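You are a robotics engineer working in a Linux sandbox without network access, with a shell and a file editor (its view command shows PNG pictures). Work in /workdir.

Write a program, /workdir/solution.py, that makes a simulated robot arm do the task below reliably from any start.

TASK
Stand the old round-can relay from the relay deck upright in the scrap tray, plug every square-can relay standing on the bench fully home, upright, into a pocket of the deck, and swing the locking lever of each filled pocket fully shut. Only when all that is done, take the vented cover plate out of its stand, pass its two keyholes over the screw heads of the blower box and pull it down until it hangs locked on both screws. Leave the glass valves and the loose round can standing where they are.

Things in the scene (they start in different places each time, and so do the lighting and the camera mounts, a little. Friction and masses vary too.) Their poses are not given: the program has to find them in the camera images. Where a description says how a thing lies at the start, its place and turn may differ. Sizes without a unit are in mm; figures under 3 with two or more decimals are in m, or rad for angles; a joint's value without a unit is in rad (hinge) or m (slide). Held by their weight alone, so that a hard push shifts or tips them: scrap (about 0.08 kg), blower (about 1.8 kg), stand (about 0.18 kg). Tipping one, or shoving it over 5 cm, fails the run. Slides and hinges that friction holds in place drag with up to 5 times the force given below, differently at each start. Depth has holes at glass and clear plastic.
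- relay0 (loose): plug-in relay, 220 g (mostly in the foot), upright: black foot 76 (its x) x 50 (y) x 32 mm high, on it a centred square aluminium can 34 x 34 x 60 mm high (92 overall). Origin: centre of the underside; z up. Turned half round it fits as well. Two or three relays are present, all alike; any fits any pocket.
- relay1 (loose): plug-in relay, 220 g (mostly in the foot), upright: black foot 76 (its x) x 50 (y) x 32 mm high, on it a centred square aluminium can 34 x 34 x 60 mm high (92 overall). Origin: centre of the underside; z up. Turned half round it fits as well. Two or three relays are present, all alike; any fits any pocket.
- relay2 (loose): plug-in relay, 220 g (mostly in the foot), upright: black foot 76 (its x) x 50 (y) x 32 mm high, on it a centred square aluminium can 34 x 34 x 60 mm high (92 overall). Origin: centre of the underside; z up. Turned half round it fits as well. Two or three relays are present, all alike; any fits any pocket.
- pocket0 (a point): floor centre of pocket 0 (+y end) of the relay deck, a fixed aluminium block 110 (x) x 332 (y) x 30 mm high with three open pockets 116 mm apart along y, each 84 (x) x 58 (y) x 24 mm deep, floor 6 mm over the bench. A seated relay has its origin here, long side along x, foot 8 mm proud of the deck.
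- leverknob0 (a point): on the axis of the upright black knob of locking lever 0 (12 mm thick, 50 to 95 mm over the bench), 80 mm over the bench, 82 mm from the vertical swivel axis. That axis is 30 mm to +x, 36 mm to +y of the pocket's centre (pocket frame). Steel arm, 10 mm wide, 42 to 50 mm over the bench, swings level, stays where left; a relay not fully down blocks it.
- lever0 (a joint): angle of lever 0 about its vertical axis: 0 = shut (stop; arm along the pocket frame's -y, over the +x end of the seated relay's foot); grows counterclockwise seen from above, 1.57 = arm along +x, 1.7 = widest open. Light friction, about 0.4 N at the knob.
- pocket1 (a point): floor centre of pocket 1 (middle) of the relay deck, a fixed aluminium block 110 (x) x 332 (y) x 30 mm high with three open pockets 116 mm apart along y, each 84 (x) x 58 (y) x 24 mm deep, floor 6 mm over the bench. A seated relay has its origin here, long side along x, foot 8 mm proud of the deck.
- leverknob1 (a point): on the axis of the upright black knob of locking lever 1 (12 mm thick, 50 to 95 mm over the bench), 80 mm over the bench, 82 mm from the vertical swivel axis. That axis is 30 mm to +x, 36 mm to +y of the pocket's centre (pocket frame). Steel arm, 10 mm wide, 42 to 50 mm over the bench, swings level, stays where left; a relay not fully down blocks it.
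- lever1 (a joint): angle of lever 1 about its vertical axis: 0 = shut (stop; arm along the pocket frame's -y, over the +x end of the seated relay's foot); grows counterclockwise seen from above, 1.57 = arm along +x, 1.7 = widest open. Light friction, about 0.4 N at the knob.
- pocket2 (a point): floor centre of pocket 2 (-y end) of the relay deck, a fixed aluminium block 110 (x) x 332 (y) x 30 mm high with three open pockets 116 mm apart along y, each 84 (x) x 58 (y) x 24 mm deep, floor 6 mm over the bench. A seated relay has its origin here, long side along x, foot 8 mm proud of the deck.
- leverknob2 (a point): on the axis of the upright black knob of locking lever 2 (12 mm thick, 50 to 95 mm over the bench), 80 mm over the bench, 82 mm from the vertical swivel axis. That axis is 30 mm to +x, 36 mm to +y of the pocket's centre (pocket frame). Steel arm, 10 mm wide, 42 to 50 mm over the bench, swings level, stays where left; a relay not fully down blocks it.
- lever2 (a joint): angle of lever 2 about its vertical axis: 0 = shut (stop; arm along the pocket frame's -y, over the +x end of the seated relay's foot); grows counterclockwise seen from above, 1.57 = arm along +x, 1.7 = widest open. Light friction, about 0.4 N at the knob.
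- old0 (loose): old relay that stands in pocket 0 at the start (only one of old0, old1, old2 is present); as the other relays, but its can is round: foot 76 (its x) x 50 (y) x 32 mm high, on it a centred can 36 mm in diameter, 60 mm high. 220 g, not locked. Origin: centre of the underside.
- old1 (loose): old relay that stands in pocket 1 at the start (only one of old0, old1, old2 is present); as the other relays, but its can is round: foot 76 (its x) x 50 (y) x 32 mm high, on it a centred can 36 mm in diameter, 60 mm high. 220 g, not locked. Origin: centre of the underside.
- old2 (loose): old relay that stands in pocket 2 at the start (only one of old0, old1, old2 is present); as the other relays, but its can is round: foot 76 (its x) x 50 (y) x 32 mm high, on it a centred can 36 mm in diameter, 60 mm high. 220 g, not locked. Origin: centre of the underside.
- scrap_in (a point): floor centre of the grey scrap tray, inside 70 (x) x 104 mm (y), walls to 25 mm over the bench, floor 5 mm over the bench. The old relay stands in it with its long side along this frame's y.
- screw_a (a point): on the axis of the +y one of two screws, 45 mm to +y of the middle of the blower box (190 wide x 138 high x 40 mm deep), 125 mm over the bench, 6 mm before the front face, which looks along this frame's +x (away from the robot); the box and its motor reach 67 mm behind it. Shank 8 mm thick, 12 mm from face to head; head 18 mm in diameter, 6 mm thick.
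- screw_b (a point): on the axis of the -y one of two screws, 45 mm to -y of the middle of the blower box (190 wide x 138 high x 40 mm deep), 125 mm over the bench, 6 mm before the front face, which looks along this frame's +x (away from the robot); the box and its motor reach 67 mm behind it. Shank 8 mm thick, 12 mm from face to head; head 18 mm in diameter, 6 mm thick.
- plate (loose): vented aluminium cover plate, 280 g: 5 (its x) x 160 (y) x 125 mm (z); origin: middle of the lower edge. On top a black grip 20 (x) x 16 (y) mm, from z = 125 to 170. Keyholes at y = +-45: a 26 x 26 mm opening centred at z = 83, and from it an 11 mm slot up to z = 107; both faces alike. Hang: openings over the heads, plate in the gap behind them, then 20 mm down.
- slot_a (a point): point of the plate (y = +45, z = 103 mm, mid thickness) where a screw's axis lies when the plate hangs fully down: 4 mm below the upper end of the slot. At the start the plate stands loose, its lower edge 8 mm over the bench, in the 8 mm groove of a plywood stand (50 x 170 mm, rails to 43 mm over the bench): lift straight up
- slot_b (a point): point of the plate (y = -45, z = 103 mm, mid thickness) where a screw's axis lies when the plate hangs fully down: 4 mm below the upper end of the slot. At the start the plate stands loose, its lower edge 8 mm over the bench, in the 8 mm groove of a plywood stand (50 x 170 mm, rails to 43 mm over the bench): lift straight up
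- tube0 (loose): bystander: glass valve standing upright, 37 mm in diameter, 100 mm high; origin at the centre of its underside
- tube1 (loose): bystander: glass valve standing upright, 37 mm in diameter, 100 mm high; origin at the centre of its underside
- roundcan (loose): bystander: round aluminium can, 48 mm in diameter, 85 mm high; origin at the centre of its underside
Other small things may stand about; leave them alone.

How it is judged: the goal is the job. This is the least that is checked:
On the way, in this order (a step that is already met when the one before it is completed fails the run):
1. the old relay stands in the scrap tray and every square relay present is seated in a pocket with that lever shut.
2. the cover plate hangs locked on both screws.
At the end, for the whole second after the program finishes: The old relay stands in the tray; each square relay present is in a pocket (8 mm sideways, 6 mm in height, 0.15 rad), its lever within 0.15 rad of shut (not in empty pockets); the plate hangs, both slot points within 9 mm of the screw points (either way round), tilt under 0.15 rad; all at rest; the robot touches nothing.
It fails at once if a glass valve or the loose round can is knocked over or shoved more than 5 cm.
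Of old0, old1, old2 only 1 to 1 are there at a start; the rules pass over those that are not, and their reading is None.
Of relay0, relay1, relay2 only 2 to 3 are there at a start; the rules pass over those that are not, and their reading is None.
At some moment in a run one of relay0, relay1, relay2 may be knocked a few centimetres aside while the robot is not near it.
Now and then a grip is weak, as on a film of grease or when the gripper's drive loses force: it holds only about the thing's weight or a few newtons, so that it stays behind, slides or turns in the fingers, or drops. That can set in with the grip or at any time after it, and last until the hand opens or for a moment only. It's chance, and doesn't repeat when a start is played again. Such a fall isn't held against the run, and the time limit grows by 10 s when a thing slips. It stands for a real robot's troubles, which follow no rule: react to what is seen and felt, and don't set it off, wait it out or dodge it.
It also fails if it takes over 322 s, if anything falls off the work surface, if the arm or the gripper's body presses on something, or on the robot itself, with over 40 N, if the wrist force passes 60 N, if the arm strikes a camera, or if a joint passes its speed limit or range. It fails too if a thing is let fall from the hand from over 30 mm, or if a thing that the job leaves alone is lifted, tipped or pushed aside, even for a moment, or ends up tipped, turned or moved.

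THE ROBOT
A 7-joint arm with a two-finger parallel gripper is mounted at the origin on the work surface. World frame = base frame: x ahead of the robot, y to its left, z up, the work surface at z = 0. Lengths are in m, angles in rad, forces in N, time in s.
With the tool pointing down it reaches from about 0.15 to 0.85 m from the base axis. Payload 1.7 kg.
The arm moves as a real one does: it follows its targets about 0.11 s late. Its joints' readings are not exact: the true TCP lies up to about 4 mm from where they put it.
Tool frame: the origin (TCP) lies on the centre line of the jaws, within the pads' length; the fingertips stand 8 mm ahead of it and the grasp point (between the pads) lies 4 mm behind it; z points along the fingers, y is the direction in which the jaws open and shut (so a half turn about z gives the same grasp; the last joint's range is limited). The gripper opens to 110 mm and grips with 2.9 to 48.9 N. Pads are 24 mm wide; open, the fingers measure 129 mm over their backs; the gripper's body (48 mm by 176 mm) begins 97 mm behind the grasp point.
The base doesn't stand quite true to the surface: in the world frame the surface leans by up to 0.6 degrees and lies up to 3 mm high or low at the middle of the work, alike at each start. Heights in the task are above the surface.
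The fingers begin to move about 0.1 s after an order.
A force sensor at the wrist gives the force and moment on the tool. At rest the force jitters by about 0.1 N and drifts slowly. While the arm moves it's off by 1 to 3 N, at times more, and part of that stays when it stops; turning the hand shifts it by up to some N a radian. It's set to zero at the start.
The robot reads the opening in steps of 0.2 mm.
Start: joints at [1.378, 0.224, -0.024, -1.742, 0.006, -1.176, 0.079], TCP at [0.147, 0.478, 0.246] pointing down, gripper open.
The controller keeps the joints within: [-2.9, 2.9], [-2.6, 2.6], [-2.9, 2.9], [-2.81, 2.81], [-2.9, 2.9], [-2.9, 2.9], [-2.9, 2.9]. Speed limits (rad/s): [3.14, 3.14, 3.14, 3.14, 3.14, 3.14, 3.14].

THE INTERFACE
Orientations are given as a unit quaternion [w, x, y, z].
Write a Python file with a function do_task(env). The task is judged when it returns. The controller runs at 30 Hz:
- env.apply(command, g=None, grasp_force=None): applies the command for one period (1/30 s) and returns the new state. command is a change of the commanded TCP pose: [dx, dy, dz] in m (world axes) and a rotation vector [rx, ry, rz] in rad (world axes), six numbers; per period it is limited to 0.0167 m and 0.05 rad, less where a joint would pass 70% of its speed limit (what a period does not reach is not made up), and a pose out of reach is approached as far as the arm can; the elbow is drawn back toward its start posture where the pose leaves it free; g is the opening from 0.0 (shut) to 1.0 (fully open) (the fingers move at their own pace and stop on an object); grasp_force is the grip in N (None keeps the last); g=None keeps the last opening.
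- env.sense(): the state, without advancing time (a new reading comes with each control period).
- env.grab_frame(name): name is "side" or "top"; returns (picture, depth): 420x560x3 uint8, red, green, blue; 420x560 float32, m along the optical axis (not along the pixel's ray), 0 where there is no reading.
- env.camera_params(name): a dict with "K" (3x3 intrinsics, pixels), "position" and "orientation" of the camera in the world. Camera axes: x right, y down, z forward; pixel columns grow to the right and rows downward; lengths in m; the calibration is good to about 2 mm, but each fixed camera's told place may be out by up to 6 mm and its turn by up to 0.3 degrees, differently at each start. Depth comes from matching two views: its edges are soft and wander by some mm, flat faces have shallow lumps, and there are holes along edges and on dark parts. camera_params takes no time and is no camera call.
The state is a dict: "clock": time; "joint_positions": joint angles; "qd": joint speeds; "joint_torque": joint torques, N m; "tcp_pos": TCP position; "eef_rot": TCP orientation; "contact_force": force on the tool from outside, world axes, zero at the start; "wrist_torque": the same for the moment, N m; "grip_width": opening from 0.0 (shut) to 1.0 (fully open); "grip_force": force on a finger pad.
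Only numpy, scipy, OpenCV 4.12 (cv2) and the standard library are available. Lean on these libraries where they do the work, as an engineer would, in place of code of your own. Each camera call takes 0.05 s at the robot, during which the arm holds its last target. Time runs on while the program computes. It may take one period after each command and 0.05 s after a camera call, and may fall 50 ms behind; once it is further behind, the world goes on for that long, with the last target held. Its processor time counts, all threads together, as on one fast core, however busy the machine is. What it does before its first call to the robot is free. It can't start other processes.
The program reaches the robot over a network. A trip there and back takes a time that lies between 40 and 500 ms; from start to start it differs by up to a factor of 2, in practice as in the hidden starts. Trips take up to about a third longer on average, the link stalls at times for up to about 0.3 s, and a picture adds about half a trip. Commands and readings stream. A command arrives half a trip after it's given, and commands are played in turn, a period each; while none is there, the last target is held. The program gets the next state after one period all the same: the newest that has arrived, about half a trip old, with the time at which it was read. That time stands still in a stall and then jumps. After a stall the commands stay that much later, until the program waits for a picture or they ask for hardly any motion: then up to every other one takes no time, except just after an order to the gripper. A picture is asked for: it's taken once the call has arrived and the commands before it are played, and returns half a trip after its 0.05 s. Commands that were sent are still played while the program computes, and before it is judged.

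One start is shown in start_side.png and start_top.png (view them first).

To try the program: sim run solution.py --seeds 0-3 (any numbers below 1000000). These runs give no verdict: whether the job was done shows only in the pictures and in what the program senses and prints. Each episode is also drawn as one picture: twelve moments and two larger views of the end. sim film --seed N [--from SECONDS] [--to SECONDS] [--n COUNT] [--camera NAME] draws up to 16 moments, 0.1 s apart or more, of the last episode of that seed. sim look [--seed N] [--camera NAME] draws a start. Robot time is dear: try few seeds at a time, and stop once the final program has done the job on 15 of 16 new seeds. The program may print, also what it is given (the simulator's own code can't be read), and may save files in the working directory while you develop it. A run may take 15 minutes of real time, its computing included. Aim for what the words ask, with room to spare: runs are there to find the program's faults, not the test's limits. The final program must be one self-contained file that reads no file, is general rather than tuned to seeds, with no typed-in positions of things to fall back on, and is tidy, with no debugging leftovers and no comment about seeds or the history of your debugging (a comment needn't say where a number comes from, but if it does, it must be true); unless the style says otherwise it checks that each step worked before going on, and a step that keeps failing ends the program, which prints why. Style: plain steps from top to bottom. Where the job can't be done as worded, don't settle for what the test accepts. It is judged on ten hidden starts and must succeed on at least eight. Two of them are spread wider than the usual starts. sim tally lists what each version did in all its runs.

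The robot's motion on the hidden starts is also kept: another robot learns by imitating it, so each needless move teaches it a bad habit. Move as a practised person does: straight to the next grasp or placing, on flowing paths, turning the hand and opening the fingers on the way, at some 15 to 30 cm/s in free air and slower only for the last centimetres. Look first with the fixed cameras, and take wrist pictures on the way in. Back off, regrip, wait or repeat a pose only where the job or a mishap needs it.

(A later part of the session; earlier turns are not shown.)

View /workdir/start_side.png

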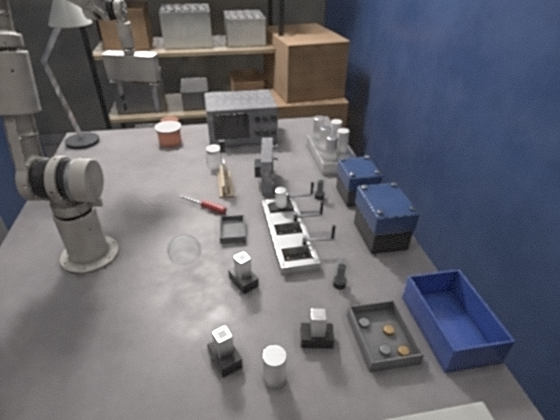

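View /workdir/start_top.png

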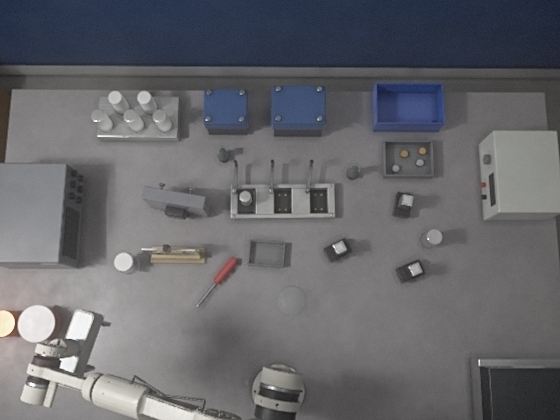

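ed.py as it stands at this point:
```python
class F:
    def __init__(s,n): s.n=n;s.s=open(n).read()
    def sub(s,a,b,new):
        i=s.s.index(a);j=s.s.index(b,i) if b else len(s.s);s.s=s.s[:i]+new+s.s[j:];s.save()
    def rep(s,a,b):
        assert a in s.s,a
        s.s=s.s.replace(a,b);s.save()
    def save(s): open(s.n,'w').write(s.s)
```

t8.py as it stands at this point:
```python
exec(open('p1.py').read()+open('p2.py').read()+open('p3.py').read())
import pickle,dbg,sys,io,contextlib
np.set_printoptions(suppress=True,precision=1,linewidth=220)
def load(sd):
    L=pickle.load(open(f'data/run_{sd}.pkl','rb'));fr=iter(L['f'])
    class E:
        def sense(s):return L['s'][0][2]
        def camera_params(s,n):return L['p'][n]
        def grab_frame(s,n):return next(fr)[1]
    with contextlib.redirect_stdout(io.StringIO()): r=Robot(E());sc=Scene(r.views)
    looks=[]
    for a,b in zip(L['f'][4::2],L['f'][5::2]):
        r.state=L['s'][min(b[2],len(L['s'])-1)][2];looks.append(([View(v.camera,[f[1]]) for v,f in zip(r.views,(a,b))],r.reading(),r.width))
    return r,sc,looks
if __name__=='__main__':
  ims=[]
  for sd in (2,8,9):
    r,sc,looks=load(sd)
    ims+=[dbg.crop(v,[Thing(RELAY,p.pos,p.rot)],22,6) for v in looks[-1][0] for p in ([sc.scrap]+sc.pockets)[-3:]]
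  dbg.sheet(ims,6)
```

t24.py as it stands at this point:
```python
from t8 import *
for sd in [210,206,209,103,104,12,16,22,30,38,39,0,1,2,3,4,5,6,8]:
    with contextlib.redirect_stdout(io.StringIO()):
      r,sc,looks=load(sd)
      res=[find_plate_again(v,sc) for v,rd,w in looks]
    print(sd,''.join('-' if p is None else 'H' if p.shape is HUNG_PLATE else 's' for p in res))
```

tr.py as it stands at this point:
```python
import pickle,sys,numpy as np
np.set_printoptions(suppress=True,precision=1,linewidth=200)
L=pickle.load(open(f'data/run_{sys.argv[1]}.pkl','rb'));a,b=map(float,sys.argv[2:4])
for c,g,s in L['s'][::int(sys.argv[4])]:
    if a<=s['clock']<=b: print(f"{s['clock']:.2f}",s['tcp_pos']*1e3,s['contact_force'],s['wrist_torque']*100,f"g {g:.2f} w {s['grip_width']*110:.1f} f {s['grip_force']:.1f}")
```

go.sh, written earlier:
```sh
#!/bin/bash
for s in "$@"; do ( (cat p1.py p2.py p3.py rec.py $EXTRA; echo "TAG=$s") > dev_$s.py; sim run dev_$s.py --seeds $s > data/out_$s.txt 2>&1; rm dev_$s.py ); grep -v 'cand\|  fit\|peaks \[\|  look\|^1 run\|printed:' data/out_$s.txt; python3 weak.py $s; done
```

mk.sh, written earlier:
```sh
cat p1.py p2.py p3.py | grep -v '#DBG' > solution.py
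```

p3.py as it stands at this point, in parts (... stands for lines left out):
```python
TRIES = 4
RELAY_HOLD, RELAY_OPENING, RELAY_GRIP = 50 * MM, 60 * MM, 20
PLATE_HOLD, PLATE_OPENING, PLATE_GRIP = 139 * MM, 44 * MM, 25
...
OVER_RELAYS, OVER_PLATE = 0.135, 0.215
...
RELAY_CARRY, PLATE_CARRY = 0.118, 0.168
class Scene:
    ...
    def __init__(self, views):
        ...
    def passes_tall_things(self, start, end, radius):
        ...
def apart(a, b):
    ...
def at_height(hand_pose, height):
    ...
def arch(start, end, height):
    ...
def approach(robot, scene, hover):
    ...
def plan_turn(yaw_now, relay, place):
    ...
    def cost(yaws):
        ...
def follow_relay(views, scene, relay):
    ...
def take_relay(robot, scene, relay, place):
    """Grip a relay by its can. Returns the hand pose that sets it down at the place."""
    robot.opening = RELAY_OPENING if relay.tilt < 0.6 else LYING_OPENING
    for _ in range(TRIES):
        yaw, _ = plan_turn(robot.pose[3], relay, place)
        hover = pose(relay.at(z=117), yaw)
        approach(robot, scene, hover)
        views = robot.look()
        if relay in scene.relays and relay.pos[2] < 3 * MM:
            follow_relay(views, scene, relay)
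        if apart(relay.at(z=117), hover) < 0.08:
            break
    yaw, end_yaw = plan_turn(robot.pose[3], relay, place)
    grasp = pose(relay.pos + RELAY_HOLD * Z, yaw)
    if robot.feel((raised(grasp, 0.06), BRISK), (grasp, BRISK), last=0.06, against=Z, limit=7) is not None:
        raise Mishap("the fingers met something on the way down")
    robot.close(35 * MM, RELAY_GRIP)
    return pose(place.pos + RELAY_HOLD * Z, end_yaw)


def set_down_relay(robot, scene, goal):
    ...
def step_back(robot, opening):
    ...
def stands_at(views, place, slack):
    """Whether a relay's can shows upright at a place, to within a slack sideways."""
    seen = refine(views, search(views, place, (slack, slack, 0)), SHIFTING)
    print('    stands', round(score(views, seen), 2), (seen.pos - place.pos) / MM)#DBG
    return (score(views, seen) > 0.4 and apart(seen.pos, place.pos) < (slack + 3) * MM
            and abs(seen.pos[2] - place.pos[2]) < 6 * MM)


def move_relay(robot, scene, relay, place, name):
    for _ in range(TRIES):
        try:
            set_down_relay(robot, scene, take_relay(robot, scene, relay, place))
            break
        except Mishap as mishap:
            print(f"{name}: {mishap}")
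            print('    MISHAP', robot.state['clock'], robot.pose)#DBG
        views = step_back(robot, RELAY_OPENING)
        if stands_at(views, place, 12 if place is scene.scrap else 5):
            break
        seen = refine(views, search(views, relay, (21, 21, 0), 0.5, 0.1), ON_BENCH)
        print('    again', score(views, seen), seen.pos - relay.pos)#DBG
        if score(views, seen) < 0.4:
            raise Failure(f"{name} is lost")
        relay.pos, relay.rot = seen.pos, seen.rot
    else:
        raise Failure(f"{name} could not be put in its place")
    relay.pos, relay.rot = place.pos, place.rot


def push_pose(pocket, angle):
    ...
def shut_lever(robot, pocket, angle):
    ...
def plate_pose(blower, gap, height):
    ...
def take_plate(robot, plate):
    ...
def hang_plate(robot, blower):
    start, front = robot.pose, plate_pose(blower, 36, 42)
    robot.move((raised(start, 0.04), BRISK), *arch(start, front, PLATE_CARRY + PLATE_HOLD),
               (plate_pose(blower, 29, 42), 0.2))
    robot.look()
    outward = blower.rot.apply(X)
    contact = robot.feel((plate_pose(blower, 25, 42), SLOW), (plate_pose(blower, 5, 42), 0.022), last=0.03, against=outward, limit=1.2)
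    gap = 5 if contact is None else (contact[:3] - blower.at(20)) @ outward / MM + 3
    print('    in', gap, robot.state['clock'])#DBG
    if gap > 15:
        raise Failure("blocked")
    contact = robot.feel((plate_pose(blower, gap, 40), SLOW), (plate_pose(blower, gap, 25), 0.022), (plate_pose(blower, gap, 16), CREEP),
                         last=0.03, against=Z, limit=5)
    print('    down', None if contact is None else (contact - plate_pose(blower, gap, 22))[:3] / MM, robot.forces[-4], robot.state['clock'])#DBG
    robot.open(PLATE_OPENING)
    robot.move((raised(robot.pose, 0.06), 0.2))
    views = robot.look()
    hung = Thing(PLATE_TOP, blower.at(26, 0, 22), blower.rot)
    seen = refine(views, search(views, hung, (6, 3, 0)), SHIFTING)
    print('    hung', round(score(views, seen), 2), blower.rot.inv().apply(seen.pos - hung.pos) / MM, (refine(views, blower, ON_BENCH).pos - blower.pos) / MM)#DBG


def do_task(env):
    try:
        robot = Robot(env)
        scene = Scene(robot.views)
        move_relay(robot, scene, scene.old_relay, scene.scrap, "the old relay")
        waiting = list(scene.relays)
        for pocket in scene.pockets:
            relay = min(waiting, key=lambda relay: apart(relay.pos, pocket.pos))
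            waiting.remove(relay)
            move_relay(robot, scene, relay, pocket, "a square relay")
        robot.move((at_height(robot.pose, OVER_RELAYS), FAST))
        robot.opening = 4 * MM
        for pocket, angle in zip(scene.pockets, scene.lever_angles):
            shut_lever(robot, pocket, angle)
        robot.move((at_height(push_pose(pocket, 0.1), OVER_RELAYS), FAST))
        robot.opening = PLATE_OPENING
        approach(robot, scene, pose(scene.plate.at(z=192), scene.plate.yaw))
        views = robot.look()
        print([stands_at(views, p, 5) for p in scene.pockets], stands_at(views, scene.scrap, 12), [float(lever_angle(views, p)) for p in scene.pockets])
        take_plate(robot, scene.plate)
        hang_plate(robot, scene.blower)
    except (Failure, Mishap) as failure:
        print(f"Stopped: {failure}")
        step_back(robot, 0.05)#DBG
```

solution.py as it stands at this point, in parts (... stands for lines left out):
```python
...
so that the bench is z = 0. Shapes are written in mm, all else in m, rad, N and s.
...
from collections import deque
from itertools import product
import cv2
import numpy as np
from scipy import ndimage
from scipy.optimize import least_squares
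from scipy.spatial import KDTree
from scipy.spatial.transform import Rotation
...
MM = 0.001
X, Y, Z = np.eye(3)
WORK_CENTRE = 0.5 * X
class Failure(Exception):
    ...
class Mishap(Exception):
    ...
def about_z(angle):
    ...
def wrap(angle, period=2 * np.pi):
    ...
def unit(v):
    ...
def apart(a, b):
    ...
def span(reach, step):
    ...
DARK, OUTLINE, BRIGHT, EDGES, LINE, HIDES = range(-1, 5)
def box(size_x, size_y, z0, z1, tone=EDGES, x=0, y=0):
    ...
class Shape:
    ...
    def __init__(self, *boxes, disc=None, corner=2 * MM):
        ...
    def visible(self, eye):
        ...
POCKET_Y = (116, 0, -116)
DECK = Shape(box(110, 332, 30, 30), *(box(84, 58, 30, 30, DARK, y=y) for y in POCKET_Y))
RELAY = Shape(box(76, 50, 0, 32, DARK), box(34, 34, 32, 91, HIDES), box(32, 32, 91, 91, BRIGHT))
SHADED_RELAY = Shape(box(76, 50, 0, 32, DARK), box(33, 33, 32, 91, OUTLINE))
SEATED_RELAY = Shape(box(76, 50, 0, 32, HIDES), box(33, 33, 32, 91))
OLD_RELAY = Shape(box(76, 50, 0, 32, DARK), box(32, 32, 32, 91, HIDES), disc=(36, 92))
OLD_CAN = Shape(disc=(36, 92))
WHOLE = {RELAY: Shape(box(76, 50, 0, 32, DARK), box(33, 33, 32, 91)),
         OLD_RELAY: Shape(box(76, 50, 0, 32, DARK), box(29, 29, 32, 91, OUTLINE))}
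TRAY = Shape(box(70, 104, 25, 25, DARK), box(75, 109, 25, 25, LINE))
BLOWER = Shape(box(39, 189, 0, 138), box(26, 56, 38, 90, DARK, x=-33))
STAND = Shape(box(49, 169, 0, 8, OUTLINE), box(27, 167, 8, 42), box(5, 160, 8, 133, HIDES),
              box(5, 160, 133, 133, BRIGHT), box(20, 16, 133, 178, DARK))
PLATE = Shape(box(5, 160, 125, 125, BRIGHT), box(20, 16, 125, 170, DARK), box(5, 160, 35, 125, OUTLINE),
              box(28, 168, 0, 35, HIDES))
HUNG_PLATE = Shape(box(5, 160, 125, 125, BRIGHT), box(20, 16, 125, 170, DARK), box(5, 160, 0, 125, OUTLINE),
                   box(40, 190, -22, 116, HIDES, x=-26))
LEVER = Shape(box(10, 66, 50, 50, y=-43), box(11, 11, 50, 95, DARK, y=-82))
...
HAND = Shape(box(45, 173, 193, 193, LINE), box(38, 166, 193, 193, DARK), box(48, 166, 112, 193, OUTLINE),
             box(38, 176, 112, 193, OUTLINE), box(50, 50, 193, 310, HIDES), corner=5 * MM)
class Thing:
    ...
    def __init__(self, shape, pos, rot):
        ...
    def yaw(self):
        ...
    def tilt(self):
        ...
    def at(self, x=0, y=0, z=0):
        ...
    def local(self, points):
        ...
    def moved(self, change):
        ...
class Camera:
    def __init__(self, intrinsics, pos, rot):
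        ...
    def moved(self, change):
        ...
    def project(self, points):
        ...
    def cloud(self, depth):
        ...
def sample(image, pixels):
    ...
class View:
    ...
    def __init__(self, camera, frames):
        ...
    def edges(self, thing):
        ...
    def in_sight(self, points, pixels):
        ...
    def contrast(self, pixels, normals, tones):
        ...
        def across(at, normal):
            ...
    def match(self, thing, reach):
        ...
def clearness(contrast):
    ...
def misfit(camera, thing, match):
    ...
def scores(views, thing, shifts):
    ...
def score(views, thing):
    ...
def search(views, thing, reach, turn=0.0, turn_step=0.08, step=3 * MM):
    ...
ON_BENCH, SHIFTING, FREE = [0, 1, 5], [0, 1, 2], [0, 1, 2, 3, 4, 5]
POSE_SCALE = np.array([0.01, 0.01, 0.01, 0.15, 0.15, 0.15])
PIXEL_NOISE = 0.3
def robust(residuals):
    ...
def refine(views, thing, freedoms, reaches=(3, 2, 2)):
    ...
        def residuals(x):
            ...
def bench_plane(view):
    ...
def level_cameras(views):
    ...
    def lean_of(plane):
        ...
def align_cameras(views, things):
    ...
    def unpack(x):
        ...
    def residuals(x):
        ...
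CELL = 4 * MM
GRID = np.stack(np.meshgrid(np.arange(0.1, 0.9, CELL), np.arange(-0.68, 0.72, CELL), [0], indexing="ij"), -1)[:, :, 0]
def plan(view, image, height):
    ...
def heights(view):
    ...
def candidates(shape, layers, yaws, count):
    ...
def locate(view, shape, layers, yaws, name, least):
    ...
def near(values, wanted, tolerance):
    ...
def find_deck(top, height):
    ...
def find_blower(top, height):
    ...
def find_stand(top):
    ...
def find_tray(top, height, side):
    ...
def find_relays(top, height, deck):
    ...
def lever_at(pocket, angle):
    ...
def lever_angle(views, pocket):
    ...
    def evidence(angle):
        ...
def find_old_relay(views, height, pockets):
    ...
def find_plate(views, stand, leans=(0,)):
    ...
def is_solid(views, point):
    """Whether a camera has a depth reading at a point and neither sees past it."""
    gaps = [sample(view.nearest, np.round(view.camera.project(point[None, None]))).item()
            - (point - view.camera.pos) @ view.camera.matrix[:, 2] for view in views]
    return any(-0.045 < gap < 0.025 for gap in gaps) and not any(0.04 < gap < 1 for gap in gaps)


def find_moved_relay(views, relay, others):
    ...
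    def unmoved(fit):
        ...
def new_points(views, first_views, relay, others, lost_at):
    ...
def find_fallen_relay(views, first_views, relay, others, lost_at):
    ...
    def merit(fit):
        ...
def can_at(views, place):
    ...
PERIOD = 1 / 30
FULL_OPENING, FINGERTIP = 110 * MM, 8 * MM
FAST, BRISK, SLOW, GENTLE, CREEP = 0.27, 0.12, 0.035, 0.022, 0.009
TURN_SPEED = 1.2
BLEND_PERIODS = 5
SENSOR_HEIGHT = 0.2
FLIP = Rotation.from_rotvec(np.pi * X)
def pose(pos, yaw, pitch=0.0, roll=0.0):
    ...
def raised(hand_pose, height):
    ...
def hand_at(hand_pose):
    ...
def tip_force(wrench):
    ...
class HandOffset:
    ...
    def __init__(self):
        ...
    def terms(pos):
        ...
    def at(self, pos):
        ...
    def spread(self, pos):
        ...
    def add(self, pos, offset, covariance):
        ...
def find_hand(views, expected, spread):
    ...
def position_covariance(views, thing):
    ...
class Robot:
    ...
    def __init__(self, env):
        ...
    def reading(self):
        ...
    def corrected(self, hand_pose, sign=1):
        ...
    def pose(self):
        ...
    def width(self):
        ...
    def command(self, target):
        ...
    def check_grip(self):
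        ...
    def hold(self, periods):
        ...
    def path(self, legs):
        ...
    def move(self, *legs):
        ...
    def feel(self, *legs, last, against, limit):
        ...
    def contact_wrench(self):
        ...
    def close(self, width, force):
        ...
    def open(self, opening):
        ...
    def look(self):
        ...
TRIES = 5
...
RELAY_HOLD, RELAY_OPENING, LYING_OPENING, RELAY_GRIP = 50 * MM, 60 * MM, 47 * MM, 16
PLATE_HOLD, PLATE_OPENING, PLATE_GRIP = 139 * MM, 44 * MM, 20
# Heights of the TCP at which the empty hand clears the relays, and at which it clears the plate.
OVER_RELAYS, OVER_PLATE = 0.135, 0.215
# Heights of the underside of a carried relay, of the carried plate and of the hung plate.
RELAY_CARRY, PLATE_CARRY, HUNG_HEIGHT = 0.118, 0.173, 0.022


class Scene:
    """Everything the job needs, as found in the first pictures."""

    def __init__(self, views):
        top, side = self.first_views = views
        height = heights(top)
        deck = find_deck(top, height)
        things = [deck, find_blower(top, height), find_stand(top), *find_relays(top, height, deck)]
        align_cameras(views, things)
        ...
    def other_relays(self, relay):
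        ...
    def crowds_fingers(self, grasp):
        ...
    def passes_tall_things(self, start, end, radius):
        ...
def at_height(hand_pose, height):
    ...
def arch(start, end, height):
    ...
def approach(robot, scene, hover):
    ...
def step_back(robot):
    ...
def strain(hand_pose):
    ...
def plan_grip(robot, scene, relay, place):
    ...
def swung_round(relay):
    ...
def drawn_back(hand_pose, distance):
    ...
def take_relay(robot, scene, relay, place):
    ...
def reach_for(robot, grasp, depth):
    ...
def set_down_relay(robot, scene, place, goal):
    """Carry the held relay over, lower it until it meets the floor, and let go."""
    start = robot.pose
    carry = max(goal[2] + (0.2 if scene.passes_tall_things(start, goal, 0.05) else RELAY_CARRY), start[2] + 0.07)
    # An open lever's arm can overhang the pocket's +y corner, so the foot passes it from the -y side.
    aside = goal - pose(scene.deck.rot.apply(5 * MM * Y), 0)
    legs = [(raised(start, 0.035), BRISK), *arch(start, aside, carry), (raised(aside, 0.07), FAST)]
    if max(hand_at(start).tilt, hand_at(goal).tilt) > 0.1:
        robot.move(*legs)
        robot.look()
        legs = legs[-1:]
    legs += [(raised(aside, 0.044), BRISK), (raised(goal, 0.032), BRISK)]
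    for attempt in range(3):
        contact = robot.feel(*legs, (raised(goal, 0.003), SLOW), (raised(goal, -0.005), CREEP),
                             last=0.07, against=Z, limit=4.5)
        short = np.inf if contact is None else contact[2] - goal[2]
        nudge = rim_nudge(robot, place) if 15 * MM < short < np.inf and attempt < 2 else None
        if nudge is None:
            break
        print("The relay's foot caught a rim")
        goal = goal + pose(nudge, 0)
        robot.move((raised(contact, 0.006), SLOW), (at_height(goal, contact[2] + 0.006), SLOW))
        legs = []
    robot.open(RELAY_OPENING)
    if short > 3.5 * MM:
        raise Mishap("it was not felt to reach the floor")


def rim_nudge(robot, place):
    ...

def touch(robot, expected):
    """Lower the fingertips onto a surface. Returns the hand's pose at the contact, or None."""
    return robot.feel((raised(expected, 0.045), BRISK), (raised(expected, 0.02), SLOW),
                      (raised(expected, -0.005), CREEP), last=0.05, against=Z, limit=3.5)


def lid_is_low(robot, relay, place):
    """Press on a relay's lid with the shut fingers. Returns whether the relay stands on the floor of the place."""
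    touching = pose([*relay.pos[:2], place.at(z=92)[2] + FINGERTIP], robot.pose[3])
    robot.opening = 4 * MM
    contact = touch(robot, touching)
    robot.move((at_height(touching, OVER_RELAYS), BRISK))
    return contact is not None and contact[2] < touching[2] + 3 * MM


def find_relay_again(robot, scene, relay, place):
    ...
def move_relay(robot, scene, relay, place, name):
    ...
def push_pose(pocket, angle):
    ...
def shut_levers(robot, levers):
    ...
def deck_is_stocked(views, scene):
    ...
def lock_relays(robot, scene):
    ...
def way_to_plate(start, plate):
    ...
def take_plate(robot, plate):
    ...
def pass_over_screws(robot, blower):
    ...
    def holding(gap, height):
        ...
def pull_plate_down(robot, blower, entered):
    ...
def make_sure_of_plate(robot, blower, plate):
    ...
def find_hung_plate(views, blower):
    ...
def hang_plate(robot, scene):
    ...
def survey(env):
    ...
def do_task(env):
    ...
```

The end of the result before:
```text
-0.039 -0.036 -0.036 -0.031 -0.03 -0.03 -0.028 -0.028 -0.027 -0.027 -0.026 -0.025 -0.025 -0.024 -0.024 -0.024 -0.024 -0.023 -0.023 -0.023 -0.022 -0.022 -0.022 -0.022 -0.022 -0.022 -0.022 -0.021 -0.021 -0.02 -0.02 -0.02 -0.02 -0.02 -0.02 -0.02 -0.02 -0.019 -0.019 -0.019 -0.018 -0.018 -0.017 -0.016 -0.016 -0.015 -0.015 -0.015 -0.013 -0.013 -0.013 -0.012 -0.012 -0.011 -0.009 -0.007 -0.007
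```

```bash
cd /workdir && export OMP_NUM_THREADS=1 && python3 - <<'E'
from ed import F
f=F('p3.py')
f.rep('def lid_is_low(robot, relay, place):','def lid_is_low(robot, scene, relay, place):')
f.rep('''    robot.opening = 4 * MM
    contact = touch''','''    robot.opening = 4 * MM
    approach(robot, scene, raised(touching, 0.045))
    contact = touch''')
f.sub('''    views = robot.look()
    if apart(lost_at, place.pos)''','def move_relay','''    placed = None
    for look in (Robot.look, step_back):
        views = look(robot)
        if not placed and apart(lost_at, place.pos) < 0.08:
            placed = can_at(views, place)
            if placed and lid_is_low(robot, scene, placed, place):
                return True
        seen = refine(views, search(views, relay, (6, 6, 0), 0.16), ON_BENCH)
        print('    again', round(score(views, seen), 2), (seen.pos - relay.pos) / MM)#DBG
        if relay.tilt < 0.1 and score(views, seen) > 0.42 and is_solid(views, seen.at(z=90)):
            break
    else:
        seen = find_fallen_relay(views, scene.first_views, relay, scene.other_relays(relay), lost_at)
    relay.pos, relay.rot = seen.pos, seen.rot
    return False


''')
f=F('p1.py')
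f.rep('-0.045 < gap','-0.055 < gap')
E
cat > t30.py <<'E'
from t8 import *
from multiprocessing import Pool
def one(sd):
    with contextlib.redirect_stdout(io.StringIO()):
      r,sc,looks=load(sd)
      v=[v for v,rd,w in looks if apart(rd,sc.plate.pos)<0.025][0];o=f'{sd}'
      for rel,pl in ((sc.old_relay,sc.scrap),(sc.relays[0],sc.pockets[-1])):
        try:
          f=find_fallen_relay(v,sc.first_views,Thing(rel.shape,pl.pos,pl.rot),[p for p in [sc.scrap]+sc.pockets if p is not pl],pl.pos)
          o+=f' | tilt {f.tilt:.2f} {pl.local(f.at(z=60))/MM-[0,0,60]} yaw {wrap(f.yaw-pl.yaw,np.pi):.2f}'
        except Failure as e:o+=' | '+str(e)
    return o
with Pool(4) as p: print(*p.map(one,[232,223,213,206,209,103,104,12,16,22,30,38,39,0,1,3,4,5,6]),sep='\n')
E
python3 t30.py; sed -i 's/\[210,/[232,223,213,210,/' t24.py; python3 t24.py | tr '\n' ' '; grep -l find_fallen t*.py
```

```text
232 | tilt 0.50 [-9.3 -1.3  2.5] yaw 0.02 | tilt 0.52 [  1.5 -21.6  12.8] yaw -0.03
223 | tilt 0.20 [-1.5 -3.2  7.9] yaw -0.27 | tilt 0.15 [ 0.9 -4.3 10.6] yaw 0.06
213 | tilt 0.18 [2.3 5.4 3.6] yaw 1.53 | tilt 0.41 [  1.4 -18.4   8.6] yaw -0.06
206 | tilt 0.02 [-0.6 -5.6  2.6] yaw -1.53 | tilt 0.17 [-1.5 -5.2  5.1] yaw 0.05
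209 | tilt 0.20 [-6.  -7.1 13.7] yaw -0.05 | tilt 0.28 [ 3.8 -9.  17.8] yaw 0.05
103 | tilt 0.48 [-7.9  4.4 11.4] yaw 0.05 | tilt 0.37 [ -3.9 -15.6  19.3] yaw -0.03
104 | tilt 0.20 [-3.3  2.3 15.1] yaw -0.28 | tilt 0.12 [-1.  -3.9  6.1] yaw -0.01
12 | tilt 0.18 [-0.8  0.6  2.2] yaw -1.52 | tilt 0.18 [ 6.8 -3.5  5.6] yaw 0.00
16 | tilt 0.06 [ 2.7  1.  12.9] yaw 0.00 | tilt 0.14 [ 1.5 -4.7  7.1] yaw 0.00
22 | tilt 0.18 [-2.  -0.5 11.1] yaw 0.29 | tilt 0.08 [ 0.4 -2.4  5.6] yaw 0.00
30 | tilt 0.24 [-3.4  0.3  7.4] yaw 0.07 | tilt 0.12 [ 0.1 -4.5  3.9] yaw 0.02
38 | tilt 0.37 [-6.7 -3.   9.3] yaw -1.55 | tilt 0.26 [-0.1 -9.5 18.5] yaw 0.04
39 | tilt 0.04 [-9.6 -5.5  7.2] yaw -1.52 | tilt 0.32 [ -1.8 -14.4   9.2] yaw -0.06
0 | tilt 0.39 [-6.2  0.5  8.7] yaw 1.53 | tilt 0.27 [ -0.5 -10.5  20.5] yaw 0.01
1 | tilt 0.62 [ 3.9 -4.9 -2.6] yaw -1.56 | tilt 0.15 [-1.2 -4.7  6.1] yaw -0.00
3 | tilt 0.26 [-3.  -5.  14.3] yaw 0.23 | tilt 0.10 [-0.5 -3.6  6.8] yaw 0.01
4 | tilt 0.17 [-2.1 -7.4  7.9] yaw -1.49 | tilt 0.11 [-0.4 -3.1  5. ] yaw -0.00
5 | tilt 0.19 [-2.4 -1.7 14.2] yaw 0.05 | tilt 0.12 [ 0.3 -3.8  6.1] yaw 0.03
6 | tilt 0.07 [ 1.2 -5.  10.8] yaw -0.09 | tilt 0.17 [ 2.4 -5.4  6.4] yaw 0.04
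232 sssss-H 223 ssssss-H 213 sssss-H 210 ss-H 206 ssssssssss-H 209 sssssss-H 103 sssss-H 104 ssssss-H 12 sssss-H 16 ssss-H 22 ssss-H 30 ssssss-H 38 sssssHH 39 ssss-H 0 ssss-H 1 sssssssss-H 2 ssss 3 sssssss-H 4 ssssssssss-H 5 ssssssHH 6 sssssssss-H 8 sssss----- t10.py
t30.py
```

```bash
cd /workdir && export OMP_NUM_THREADS=1 && python3 - <<'E'
from ed import F
f=F('p3.py')
f.sub('def lid_is_low','def move_relay','''def feel_lid(robot, scene, relay, place):
    """Press on a relay's lid with the shut fingers. Returns its height over the floor of the place, or None."""
    touching = pose([*relay.pos[:2], place.at(z=92)[2] + FINGERTIP], robot.pose[3])
    robot.opening = 4 * MM
    approach(robot, scene, raised(touching, 0.045))
    contact = touch(robot, touching)
    print('    lid', None if contact is None else (contact - touching)[2] / MM)#DBG
    robot.move((at_height(touching, OVER_RELAYS), BRISK))
    return None if contact is None else contact[2] - touching[2]


def find_relay_again(robot, scene, relay, place):
    """After a mishap, update the relay's pose. Returns True if it has ended up in its place."""
    robot.open(RELAY_OPENING)
    lost_at = robot.pose
    robot.move((at_height(lost_at, max(lost_at[2], OVER_RELAYS + 0.01)), BRISK))
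    for look in (Robot.look, step_back):
        views = look(robot)
        seen = can_at(views, place) if apart(lost_at, place.pos) < 0.08 else None
        proud = feel_lid(robot, scene, seen, place) if seen else None
        if proud is not None:
            relay.pos, relay.rot = np.r_[seen.pos[:2], place.pos[2] + proud], place.rot
            return proud < SEATED
        seen = refine(views, search(views, relay, (6, 6, 0), 0.16), ON_BENCH)
        print('    again', round(score(views, seen), 2), (seen.pos - relay.pos) / MM)#DBG
        if relay.tilt < 0.1 and score(views, seen) > 0.42 and is_solid(views, seen.at(z=90)):
            break
    else:
        seen = find_fallen_relay(views, scene.first_views, relay, scene.other_relays(relay), lost_at)
    relay.pos, relay.rot = seen.pos, seen.rot
    return False


''')
f.rep("if short > 3.5 * MM:","if short > SEATED:")
f.rep('''

class Scene:''','''# A relay felt less than this over the floor of its place is home.
SEATED = 3.5 * MM


class Scene:''')
E
cat > unsure.py <<'E'

_sd,_ca,_fl=set_down_relay,can_at,feel_lid;_n=[0,0,0]
def set_down_relay(*a):
    _sd(*a);_n[0]+=1
    if _n[0]<3: raise Mishap('forced')
def can_at(*a):
    _n[1]+=1;r=_ca(*a)
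    return None if _n[1]==1 else r
def feel_lid(*a):
    _n[2]+=1;r=_fl(*a)
    return 0.0036 if _n[2]==2 else r
E
sh mk.sh; awk 'length>120' solution.py; grep -n -B4 -A4 '^SEATED =' solution.py; EXTRA=unsure.py ./go.sh 232
```

```text
798-OVER_RELAYS, OVER_PLATE = 0.135, 0.215
799-# Heights of the underside of a carried relay, of the carried plate and of the hung plate.
800-RELAY_CARRY, PLATE_CARRY, HUNG_HEIGHT = 0.118, 0.173, 0.022
801-# A relay felt less than this over the floor of its place is home.
802:SEATED = 3.5 * MM
803-
804-
805-class Scene:
806-    """Everything the job needs, as found in the first pictures."""
seed 232: ran (93.7 s, 1.83 s of it while the program computed)
  peaks (forces smoothed over 0.04 s; joint_speed as a share of its limit): {'wrist_N': 21.2, 'joint_speed': 0.42}
    Trouble with the old relay: the grip went slack
        MISHAP 7.6917 [ 0.557 -0.044  0.059  1.512 -0.001 -0.003]
        again 0.51 [0.896 2.7   0.   ]
        contact [0.202 0.167 0.774] 16.1583
    Trouble with the old relay: forced
        MISHAP 16.4583 [ 0.429  0.022  0.056 -0.017 -0.002 -0.   ]
        stands 0.51 [ -1.365  -2.909 -15.582]
        again 0.46 [-0.711 -4.33   0.   ]
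        stands 0.61 [ 1.875  0.94  -1.97 ]
        lid 3.5098209035726025
        contact [0.146 0.416 3.386] 30.6833
    Trouble with the old relay: forced
        MISHAP 30.9833 [ 0.428  0.023  0.058 -0.016 -0.001  0.   ]
        stands 0.41 [ 2.383 -0.547 -2.752]
        lid 3.3408698807519674
        contact [-0.02   0.168  3.87 ] 41.3167
    Trouble with the old relay: it was not felt to reach the floor
        MISHAP 41.6167 [ 0.428  0.023  0.059 -0.016 -0.002  0.   ]
        stands 0.43 [ -4.809  -5.681 -11.426]
        lid 3.2565987997646983
        follow 0.57 [-0.345  1.033  0.   ] -0.005
        contact [-0.354 -0.08  -0.525] 53.9917
        follow 0.16 [3.074 6.217 0.   ] 0.063
        KNOCKED [(0.61, array([30., 18.,  0.])), (0.61, array([30., 18.,  0.]))]
    A square relay has moved by 35 mm
        contact [ 0.156 -0.03  -0.162] 62.5
        follow 0.67 [ 0.301 -0.498  0.   ] -0.019
        contact [0.079 0.008 0.271] 70.0583
        lever 1.28 [-1.169  0.51   0.705] 74.225
        lever 1.24 [-1.455  0.048  0.551] 77.2583
        lever 1.24 [-1.781  0.268  0.593] 80.3583
        stands 0.64 [ 1.797  0.548 -2.028]
        stands 0.72 [-1.967  0.541  0.138]
        stands 0.7 [-0.215 -1.642  2.663]
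        stands 0.69 [ 1.822 -0.199  1.594]
        in 5 89.2583
        down [  0.304  -0.125 -19.572] 90.725
        hung 0.59 [-0.647 -0.     5.461]
    Done: the old relay is in the tray, 3 relays are locked and the plate hangs.
seed 232 drawn, picture: /workdir/pics/film_124_232.png
    WEAK 18 [(7.12, 10.1), (7.16, 7.2), (7.19, 6.7), (7.22, 6.6), (7.26, 6.5), (7.29, 6.5)] (7.69, 6.5)
```

```bash
cd /workdir && grep -B8 " lid \| edge " data/out_*.txt | grep " lid \| edge \|contact"; python3 tr.py 232 22 27 3
```

```text
data/out_232.txt:        lid 3.5098209035726025
data/out_232.txt-        contact [0.146 0.416 3.386] 30.6833
data/out_232.txt:        lid 3.3408698807519674
data/out_232.txt-        contact [-0.02   0.168  3.87 ] 41.3167
data/out_232.txt:        lid 3.2565987997646983
data/out_30.txt-        contact [0.514 0.045 5.941] 27.4
data/out_30.txt:        lid 0.8529590599405806
data/out_7.txt:        edge 1.4147646344058462
22.08 [389.2 -32.9 166.2] [ 0.3 -0.7 -1. ] [-0.5  0.1 -0. ] g 0.04 w 4.0 f 0.0
22.18 [404.7 -12.6 159.1] [ 0.5  0.1 -0.3] [ 1.6 -1.6 -0.8] g 0.04 w 4.0 f 0.0
22.28 [417.7   4.7 152.9] [ 1.  -0.8 -0.4] [ 4.7 -4.6  0.2] g 0.04 w 4.0 f 0.0
22.38 [425.6  15.  149.2] [ 0.8  1.1 -0.1] [ 4.9 -4.3 -0.3] g 0.04 w 4.0 f 0.0
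22.48 [428.5  18.8 148.2] [ 0.3  0.6 -0.3] [ 3.7 -2.   0.7] g 0.04 w 4.0 f 0.0
22.58 [429.2  18.9 148.3] [0.2 0.2 0. ] [-0.4 -0.4 -0.7] g 0.04 w 4.0 f 0.0
22.68 [429.7  18.3 147.5] [-0.1  0.2 -0.1] [-0.6  0.3  0.2] g 0.04 w 4.0 f 0.0
22.78 [430.8  18.4 145.6] [ 0.1  0.2 -0.1] [-1.1 -1.1 -0.2] g 0.04 w 4.0 f 0.0
22.88 [430.5  18.5 141.9] [ 0.3  0.1 -0.1] [-0.8 -1.   0.2] g 0.04 w 4.0 f 0.0
22.98 [430.   18.6 138. ] [0.2 0.3 0.2] [-0.8  0.6 -1.4] g 0.04 w 4.0 f 0.0
23.08 [429.8  18.7 134.3] [-0.4  0.6 -0.1] [-1.1  0.8  0.2] g 0.04 w 4.0 f 0.0
23.18 [429.7  18.7 130.8] [ 0.2  0.6 -0. ] [-0.9  0.2  0.5] g 0.04 w 4.0 f 0.0
23.28 [429.6  18.7 127.4] [ 0.3 -0.2 -0.1] [-0.6 -0.1 -0.1] g 0.04 w 4.0 f 0.0
23.38 [429.5  18.8 124.6] [0.3 0.  0. ] [-1.2 -1.   0.3] g 0.04 w 4.0 f 0.0
23.48 [429.5  18.8 122.8] [ 0.4  0.2 -0.1] [-0.4 -0.2 -0.7] g 0.04 w 4.0 f 0.0
23.58 [429.5  18.8 121.8] [0.  0.3 0.2] [-0.2 -0.5 -0.1] g 0.04 w 4.0 f 0.0
23.68 [429.6  18.8 121. ] [0.2 0.2 0.4] [ 0.1  0.4 -1.4] g 0.04 w 4.0 f 0.0
23.78 [429.5  18.8 120.1] [ 0.3 -0.   0.3] [ 0.3 -1.  -0. ] g 0.04 w 4.0 f 0.0
23.88 [429.5  18.8 119.1] [ 0.2  0.2 -0.2] [-0.7 -0.4 -0.6] g 0.04 w 4.0 f 0.0
23.98 [429.5  18.8 118.2] [ 0.1  0.4 -0.2] [-1.5 -0.2 -0.6] g 0.04 w 4.0 f 0.0
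24.08 [429.5  18.8 117.3] [ 0.1  0.  -0.1] [-1.   0.3 -0.8] g 0.04 w 4.0 f 0.0
24.18 [429.5  18.8 116.4] [ 0.1  0.1 -0.4] [-0.1 -0.4 -0.1] g 0.04 w 4.0 f 0.0
24.28 [429.5  18.8 115.5] [ 0.3 -0.1 -0. ] [ 0.7 -0.7 -0.2] g 0.04 w 4.0 f 0.0
24.38 [429.4  18.8 114.6] [ 0.1 -0.1 -0.5] [-0.1  0.2 -0.6] g 0.04 w 4.0 f 0.0
24.48 [429.5  18.8 113.7] [ 0.2  0.2 -0.1] [-0.7 -0.3 -0.3] g 0.04 w 4.0 f 0.0
24.58 [429.4  18.8 112.8] [0.1 0.2 0.2] [-1.6 -0.8 -1.2] g 0.04 w 4.0 f 0.0
24.68 [429.4  18.8 111.9] [0.2 0.2 0.1] [-0.1  0.6  0.1] g 0.04 w 4.0 f 0.0
24.78 [429.4  18.9 111. ] [ 0.1  0.2 -0.1] [-1.6 -0.1  1.2] g 0.04 w 4.0 f 0.0
24.88 [429.4  18.9 110.1] [0.  0.2 0. ] [-0.1  0.5  0.2] g 0.04 w 4.0 f 0.0
24.98 [429.4  18.8 109.2] [ 0.3 -0.1 -0. ] [-1.5 -1.5 -0.4] g 0.04 w 4.0 f 0.0
25.08 [429.4  18.9 108.3] [-0.2  0.1 -0.2] [-1.4 -1.   0.7] g 0.04 w 4.0 f 0.0
25.18 [429.4  18.9 107.4] [ 0.1  0.  -0.2] [-1.3  1.   0. ] g 0.04 w 4.0 f 0.0
25.28 [429.4  18.9 106.7] [-1.4  0.9  9.8] [15.  32.2  0.6] g 0.04 w 4.0 f 5.1
25.38 [429.4  18.9 106.6] [-2.8  1.  16.1] [17.3 71.4 -1.8] g 0.04 w 4.0 f 8.2
25.48 [429.4  18.9 106.7] [-1.7  0.5  8.2] [ 6.2 44.4  0.4] g 0.04 w 4.0 f 4.3
25.58 [429.   18.9 106.9] [ 0.7 -0.2 -0.9] [ 0.1 -0.6  1. ] g 0.04 w 4.0 f 0.0
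25.68 [427.8  18.6 110.3] [ 0.   0.3 -0.8] [-1.9  0.3 -0. ] g 0.04 w 4.0 f 0.0
25.78 [428.6  18.8 118.7] [ 0.5  1.2 -0.2] [-0.8 -0.4 -0.3] g 0.04 w 4.0 f 0.0
25.88 [429.7  18.9 127.7] [ 0.2 -0.4  0.2] [-1.6 -0.2 -1. ] g 0.04 w 4.0 f 0.0
25.98 [430.1  19.  132.7] [ 0.6 -0.1  0.1] [-0.2 -1.3 -0.6] g 0.55 w 4.0 f 0.0
26.08 [429.9  18.9 133.5] [ 0.2  0.1 -0.3] [-0.3  1.5  0.2] g 0.55 w 4.2 f 0.0
26.18 [430.4  18.9 132.7] [0.2 0.3 0.2] [-0.5 -1.5 -0.6] g 0.55 w 15.1 f 0.0
26.28 [430.4  18.7 129.1] [ 0.1 -0.3  0.4] [-0.1 -0.7 -0.9] g 0.55 w 30.5 f 0.0
26.38 [429.7  18.6 125.4] [ 0.3 -0.2 -0.2] [-1.3 -0.1 -1.1] g 0.55 w 46.5 f 0.0
26.85 [429.5  18.8 124. ] [ 0.2  0.3 -0.1] [-0.3 -1.3 -0.2] g 0.55 w 59.9 f 0.0
26.95 [429.5  18.8 124. ] [ 0.2  0.3 -0.2] [-1.2  0.2  0.7] g 0.55 w 59.9 f 0.0
```

```bash
cd /workdir && export OMP_NUM_THREADS=1 && python3 - <<'E'
from ed import F
f=F('p3.py')
f.rep('''# A relay felt less than this over the floor of its place is home.
SEATED = 3.5 * MM
''','')
f.rep("if short > SEATED:","if short > 3.5 * MM:")
f.rep("            return proud < SEATED","            # The hand's height is known to a few mm; a relay left on a rim stands much higher.\n            return proud < 5 * MM")
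f.rep("Returns its height over the floor of the place, or None.","Returns how far it is from fully down, or None.")
E
sh mk.sh; awk 'length>120' solution.py; sed -n 798,804p solution.py; md5sum solution.py; sim run solution.py --seeds 240-247 | grep -v '^  printed'
```

```text
OVER_RELAYS, OVER_PLATE = 0.135, 0.215
# Heights of the underside of a carried relay, of the carried plate and of the hung plate.
RELAY_CARRY, PLATE_CARRY, HUNG_HEIGHT = 0.118, 0.173, 0.022


class Scene:
    """Everything the job needs, as found in the first pictures."""
2eadb5d98d3baae45273f16281de9d3c  solution.py
seed 240: ran (47.58 s, 1.21 s of it while the program computed)
  peaks (forces smoothed over 0.04 s; joint_speed as a share of its limit): {'wrist_N': 34.41, 'joint_speed': 0.4}
    Done: the old relay is in the tray, 2 relays are locked and the plate hangs.
seed 241: ran (69.13 s, 1.51 s of it while the program computed)
  peaks (forces smoothed over 0.04 s; joint_speed as a share of its limit): {'wrist_N': 25.22, 'joint_speed': 0.46}
    Trouble with a square relay: it was not felt to reach the floor
    Done: the old relay is in the tray, 3 relays are locked and the plate hangs.
seed 242: ran (79.41 s, 1.67 s of it while the program computed)
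  peaks (forces smoothed over 0.04 s; joint_speed as a share of its limit): {'wrist_N': 30.16, 'joint_speed': 0.56}
    A square relay has moved by 59 mm
    The relay's foot caught a rim
    Trouble with a square relay: it was not felt to reach the floor
    Trouble with a square relay: it was not felt to reach the floor
    Trouble with a square relay: it was not felt to reach the floor
    Trouble with a square relay: it was not felt to reach the floor
    Trouble with a square relay: it was not felt to reach the floor
    Stopped: a square relay could not be put in its place
seed 243: ran (53.54 s, 1.26 s of it while the program computed)
  peaks (forces smoothed over 0.04 s; joint_speed as a share of its limit): {'wrist_N': 16.24, 'joint_speed': 0.45}
    Trouble with a square relay: the grip went slack
    Done: the old relay is in the tray, 2 relays are locked and the plate hangs.
seed 244: ran (60.58 s, 1.38 s of it while the program computed)
  peaks (forces smoothed over 0.04 s; joint_speed as a share of its limit): {'wrist_N': 17.91, 'joint_speed': 0.47}
    Done: the old relay is in the tray, 3 relays are locked and the plate hangs.
seed 245: ran (47.99 s, 1.36 s of it while the program computed)
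  peaks (forces smoothed over 0.04 s; joint_speed as a share of its limit): {'wrist_N': 18.47, 'joint_speed': 0.56}
    Done: the old relay is in the tray, 2 relays are locked and the plate hangs.
seed 246: ran (65.88 s, 1.39 s of it while the program computed)
  peaks (forces smoothed over 0.04 s; joint_speed as a share of its limit): {'wrist_N': 30.0, 'joint_speed': 0.49}
    Trouble with a square relay: it slipped out of the fingers
    Done: the old relay is in the tray, 3 relays are locked and the plate hangs.
seed 247: ran (48.23 s, 1.31 s of it while the program computed)
  peaks (forces smoothed over 0.04 s; joint_speed as a share of its limit): {'wrist_N': 18.15, 'joint_speed': 0.48}
    Done: the old relay is in the tray, 2 relays are locked and the plate hangs.
seed 240 drawn, picture: /workdir/pics/film_132_240.png
seed 241 drawn, picture: /workdir/pics/film_132_241.png
seed 242 drawn, picture: /workdir/pics/film_132_242.png
seed 243 drawn, picture: /workdir/pics/film_132_243.png
seed 244 drawn, picture: /workdir/pics/film_132_244.png
seed 245 drawn, picture: /workdir/pics/film_132_245.png
seed 246 drawn, picture: /workdir/pics/film_132_246.png
seed 247 drawn, picture: /workdir/pics/film_132_247.png
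8 run
```

View /workdir/pics/film_132_242.png

```bash
cd /workdir && export OMP_NUM_THREADS=1 && sim film --seed 242 --from 22 --to 44.5 --n 16 --camera side; ./go.sh 242 >/dev/null; grep -v 'cand\|peaks \[\|gaps' data/out_242.txt | head -70
```

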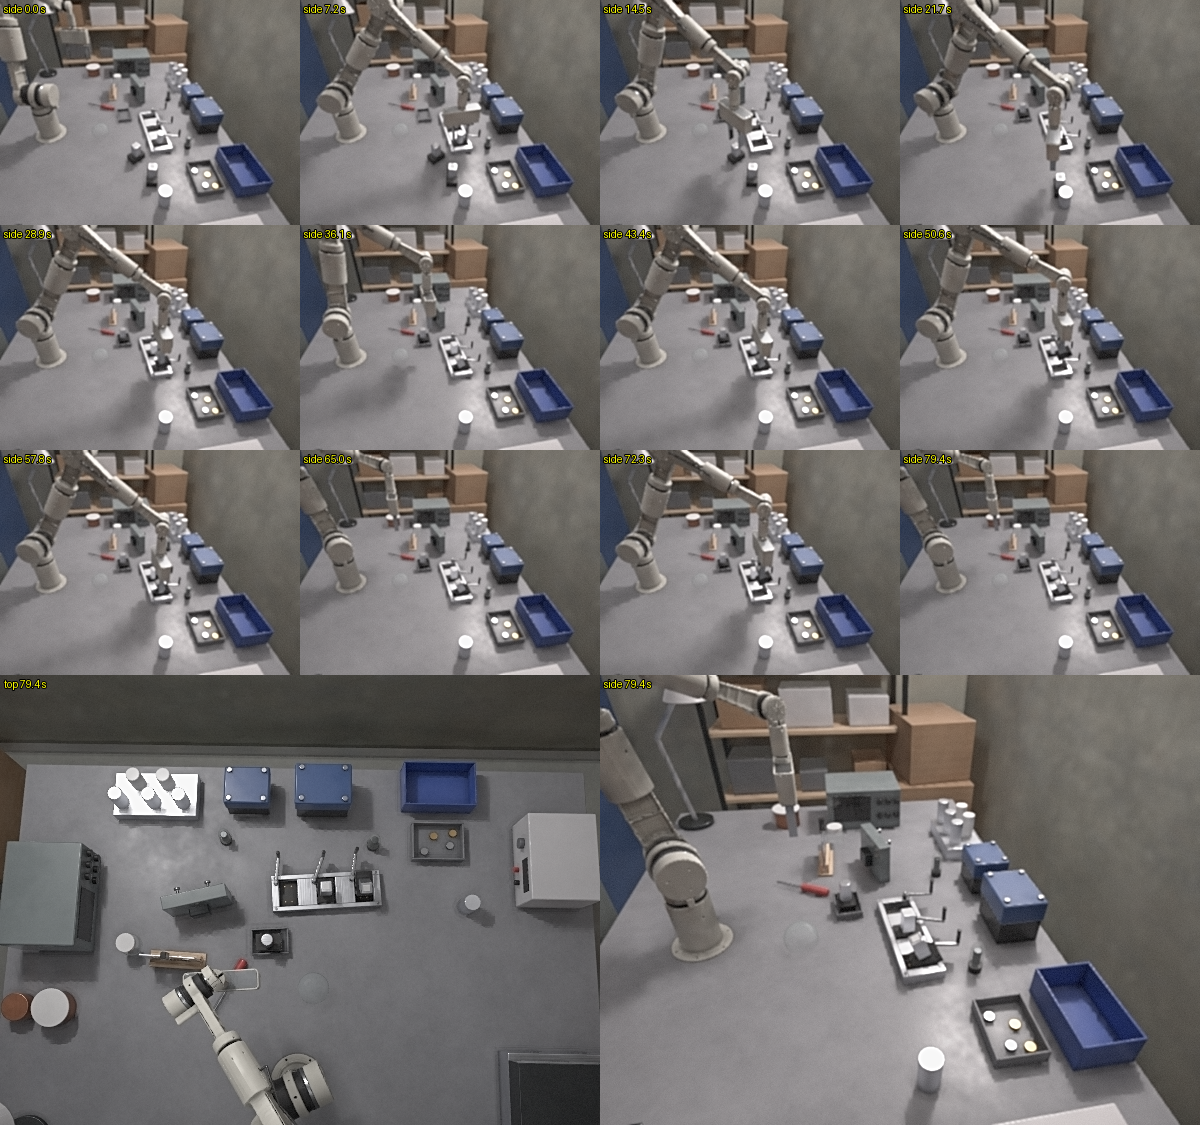

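```text
picture: /workdir/pics/part_4_242.png
seed 242: ran (50.33 s, 1.82 s of it while the program computed)
  peaks (forces smoothed over 0.04 s; joint_speed as a share of its limit): {'wrist_N': 13.2, 'joint_speed': 0.56}
  printed:
      look t=6.0 [ 0.58 -0.18  0.12  1.65] seen [ 3.1  7.4 -1.6] was [0. 0. 0.] now [ 3.   7.  -1.3] sd [0.7 1.4 1. ] 0.54 lag [ 0.2 -0.2  0.6]
        contact [0.093 0.268 1.051] 11.5083
      look t=14.3 [ 0.45 -0.25  0.12  0.58] seen [ 3.7  7.  -3.7] was [ 3.   7.  -1.3] now [ 3.5  7.  -2.9] sd [0.6 1.  0.8] 0.67 lag [0.4 0.4 0.7]
        follow 0.7 [-0.353  0.112  0.   ] 0.003
        contact [0.159 0.015 0.373] 19.2833
      look t=22.0 [ 0.5  -0.39  0.12 -0.23] seen [4.1 7.  0. ] was [ 3.5  7.  -3.1] now [ 4.   7.  -1.8] sd [0.6 0.9 1.1] 0.54 lag [0.4 0.5 0. ]
        follow 0.16 [-7.595  0.025  0.   ] -0.037
        KNOCKED [(0.52, array([ 23., -55.,   0.])), (0.52, array([ 23., -55.,   0.]))]
    A square relay has moved by 59 mm
        contact [0.246 0.018 0.251] 29.2
        lever 1.16 [-1.365 -0.205  0.53 ] 33.3333
        lever 1.16 [-1.617  0.302  0.522] 36.2333
      look t=40.0 [ 0.35  0.38  0.2  -0.05] seen [-1.   8.  -1.9] was [ 1.9  6.1 -3.5] now [-0.8  7.6 -2. ] sd [0.6 1.4 1. ] 0.65 lag [ 0.4 -0.5  0.6]
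        stands 0.8 [ 2.341  2.084 -1.057]
        stands 0.8 [-0.311  2.693 -0.722]
        stands 0.77 [ 0.847  2.219 -1.355]
      look t=44.5 [0.57 0.32 0.18 0.23] seen [-2.4  9.6 -0.3] was [-0.2  7.7 -1.5] now [-1.6  8.5 -0.7] sd [0.7 2.5 1.1] 0.48 lag [0.  0.6 1. ]
        in 5 46.05
        down [  0.36   -0.472 -19.532] 47.45
      look t=48.9 [0.55 0.31 0.23 0.23] seen [ 0.7 11.  -2.5] was [-1.5  8.4 -0.8] now [-0.3  8.8 -1.5] sd [0.6 2.  1. ] 0.52 lag [-0.1  0.   0.5]
        hung 0.73 [1.338 0.    5.395]
    Done: the old relay is in the tray, 2 relays are locked and the plate hangs.
seed 242 drawn, picture: /workdir/pics/film_133_242.png
1 run
```

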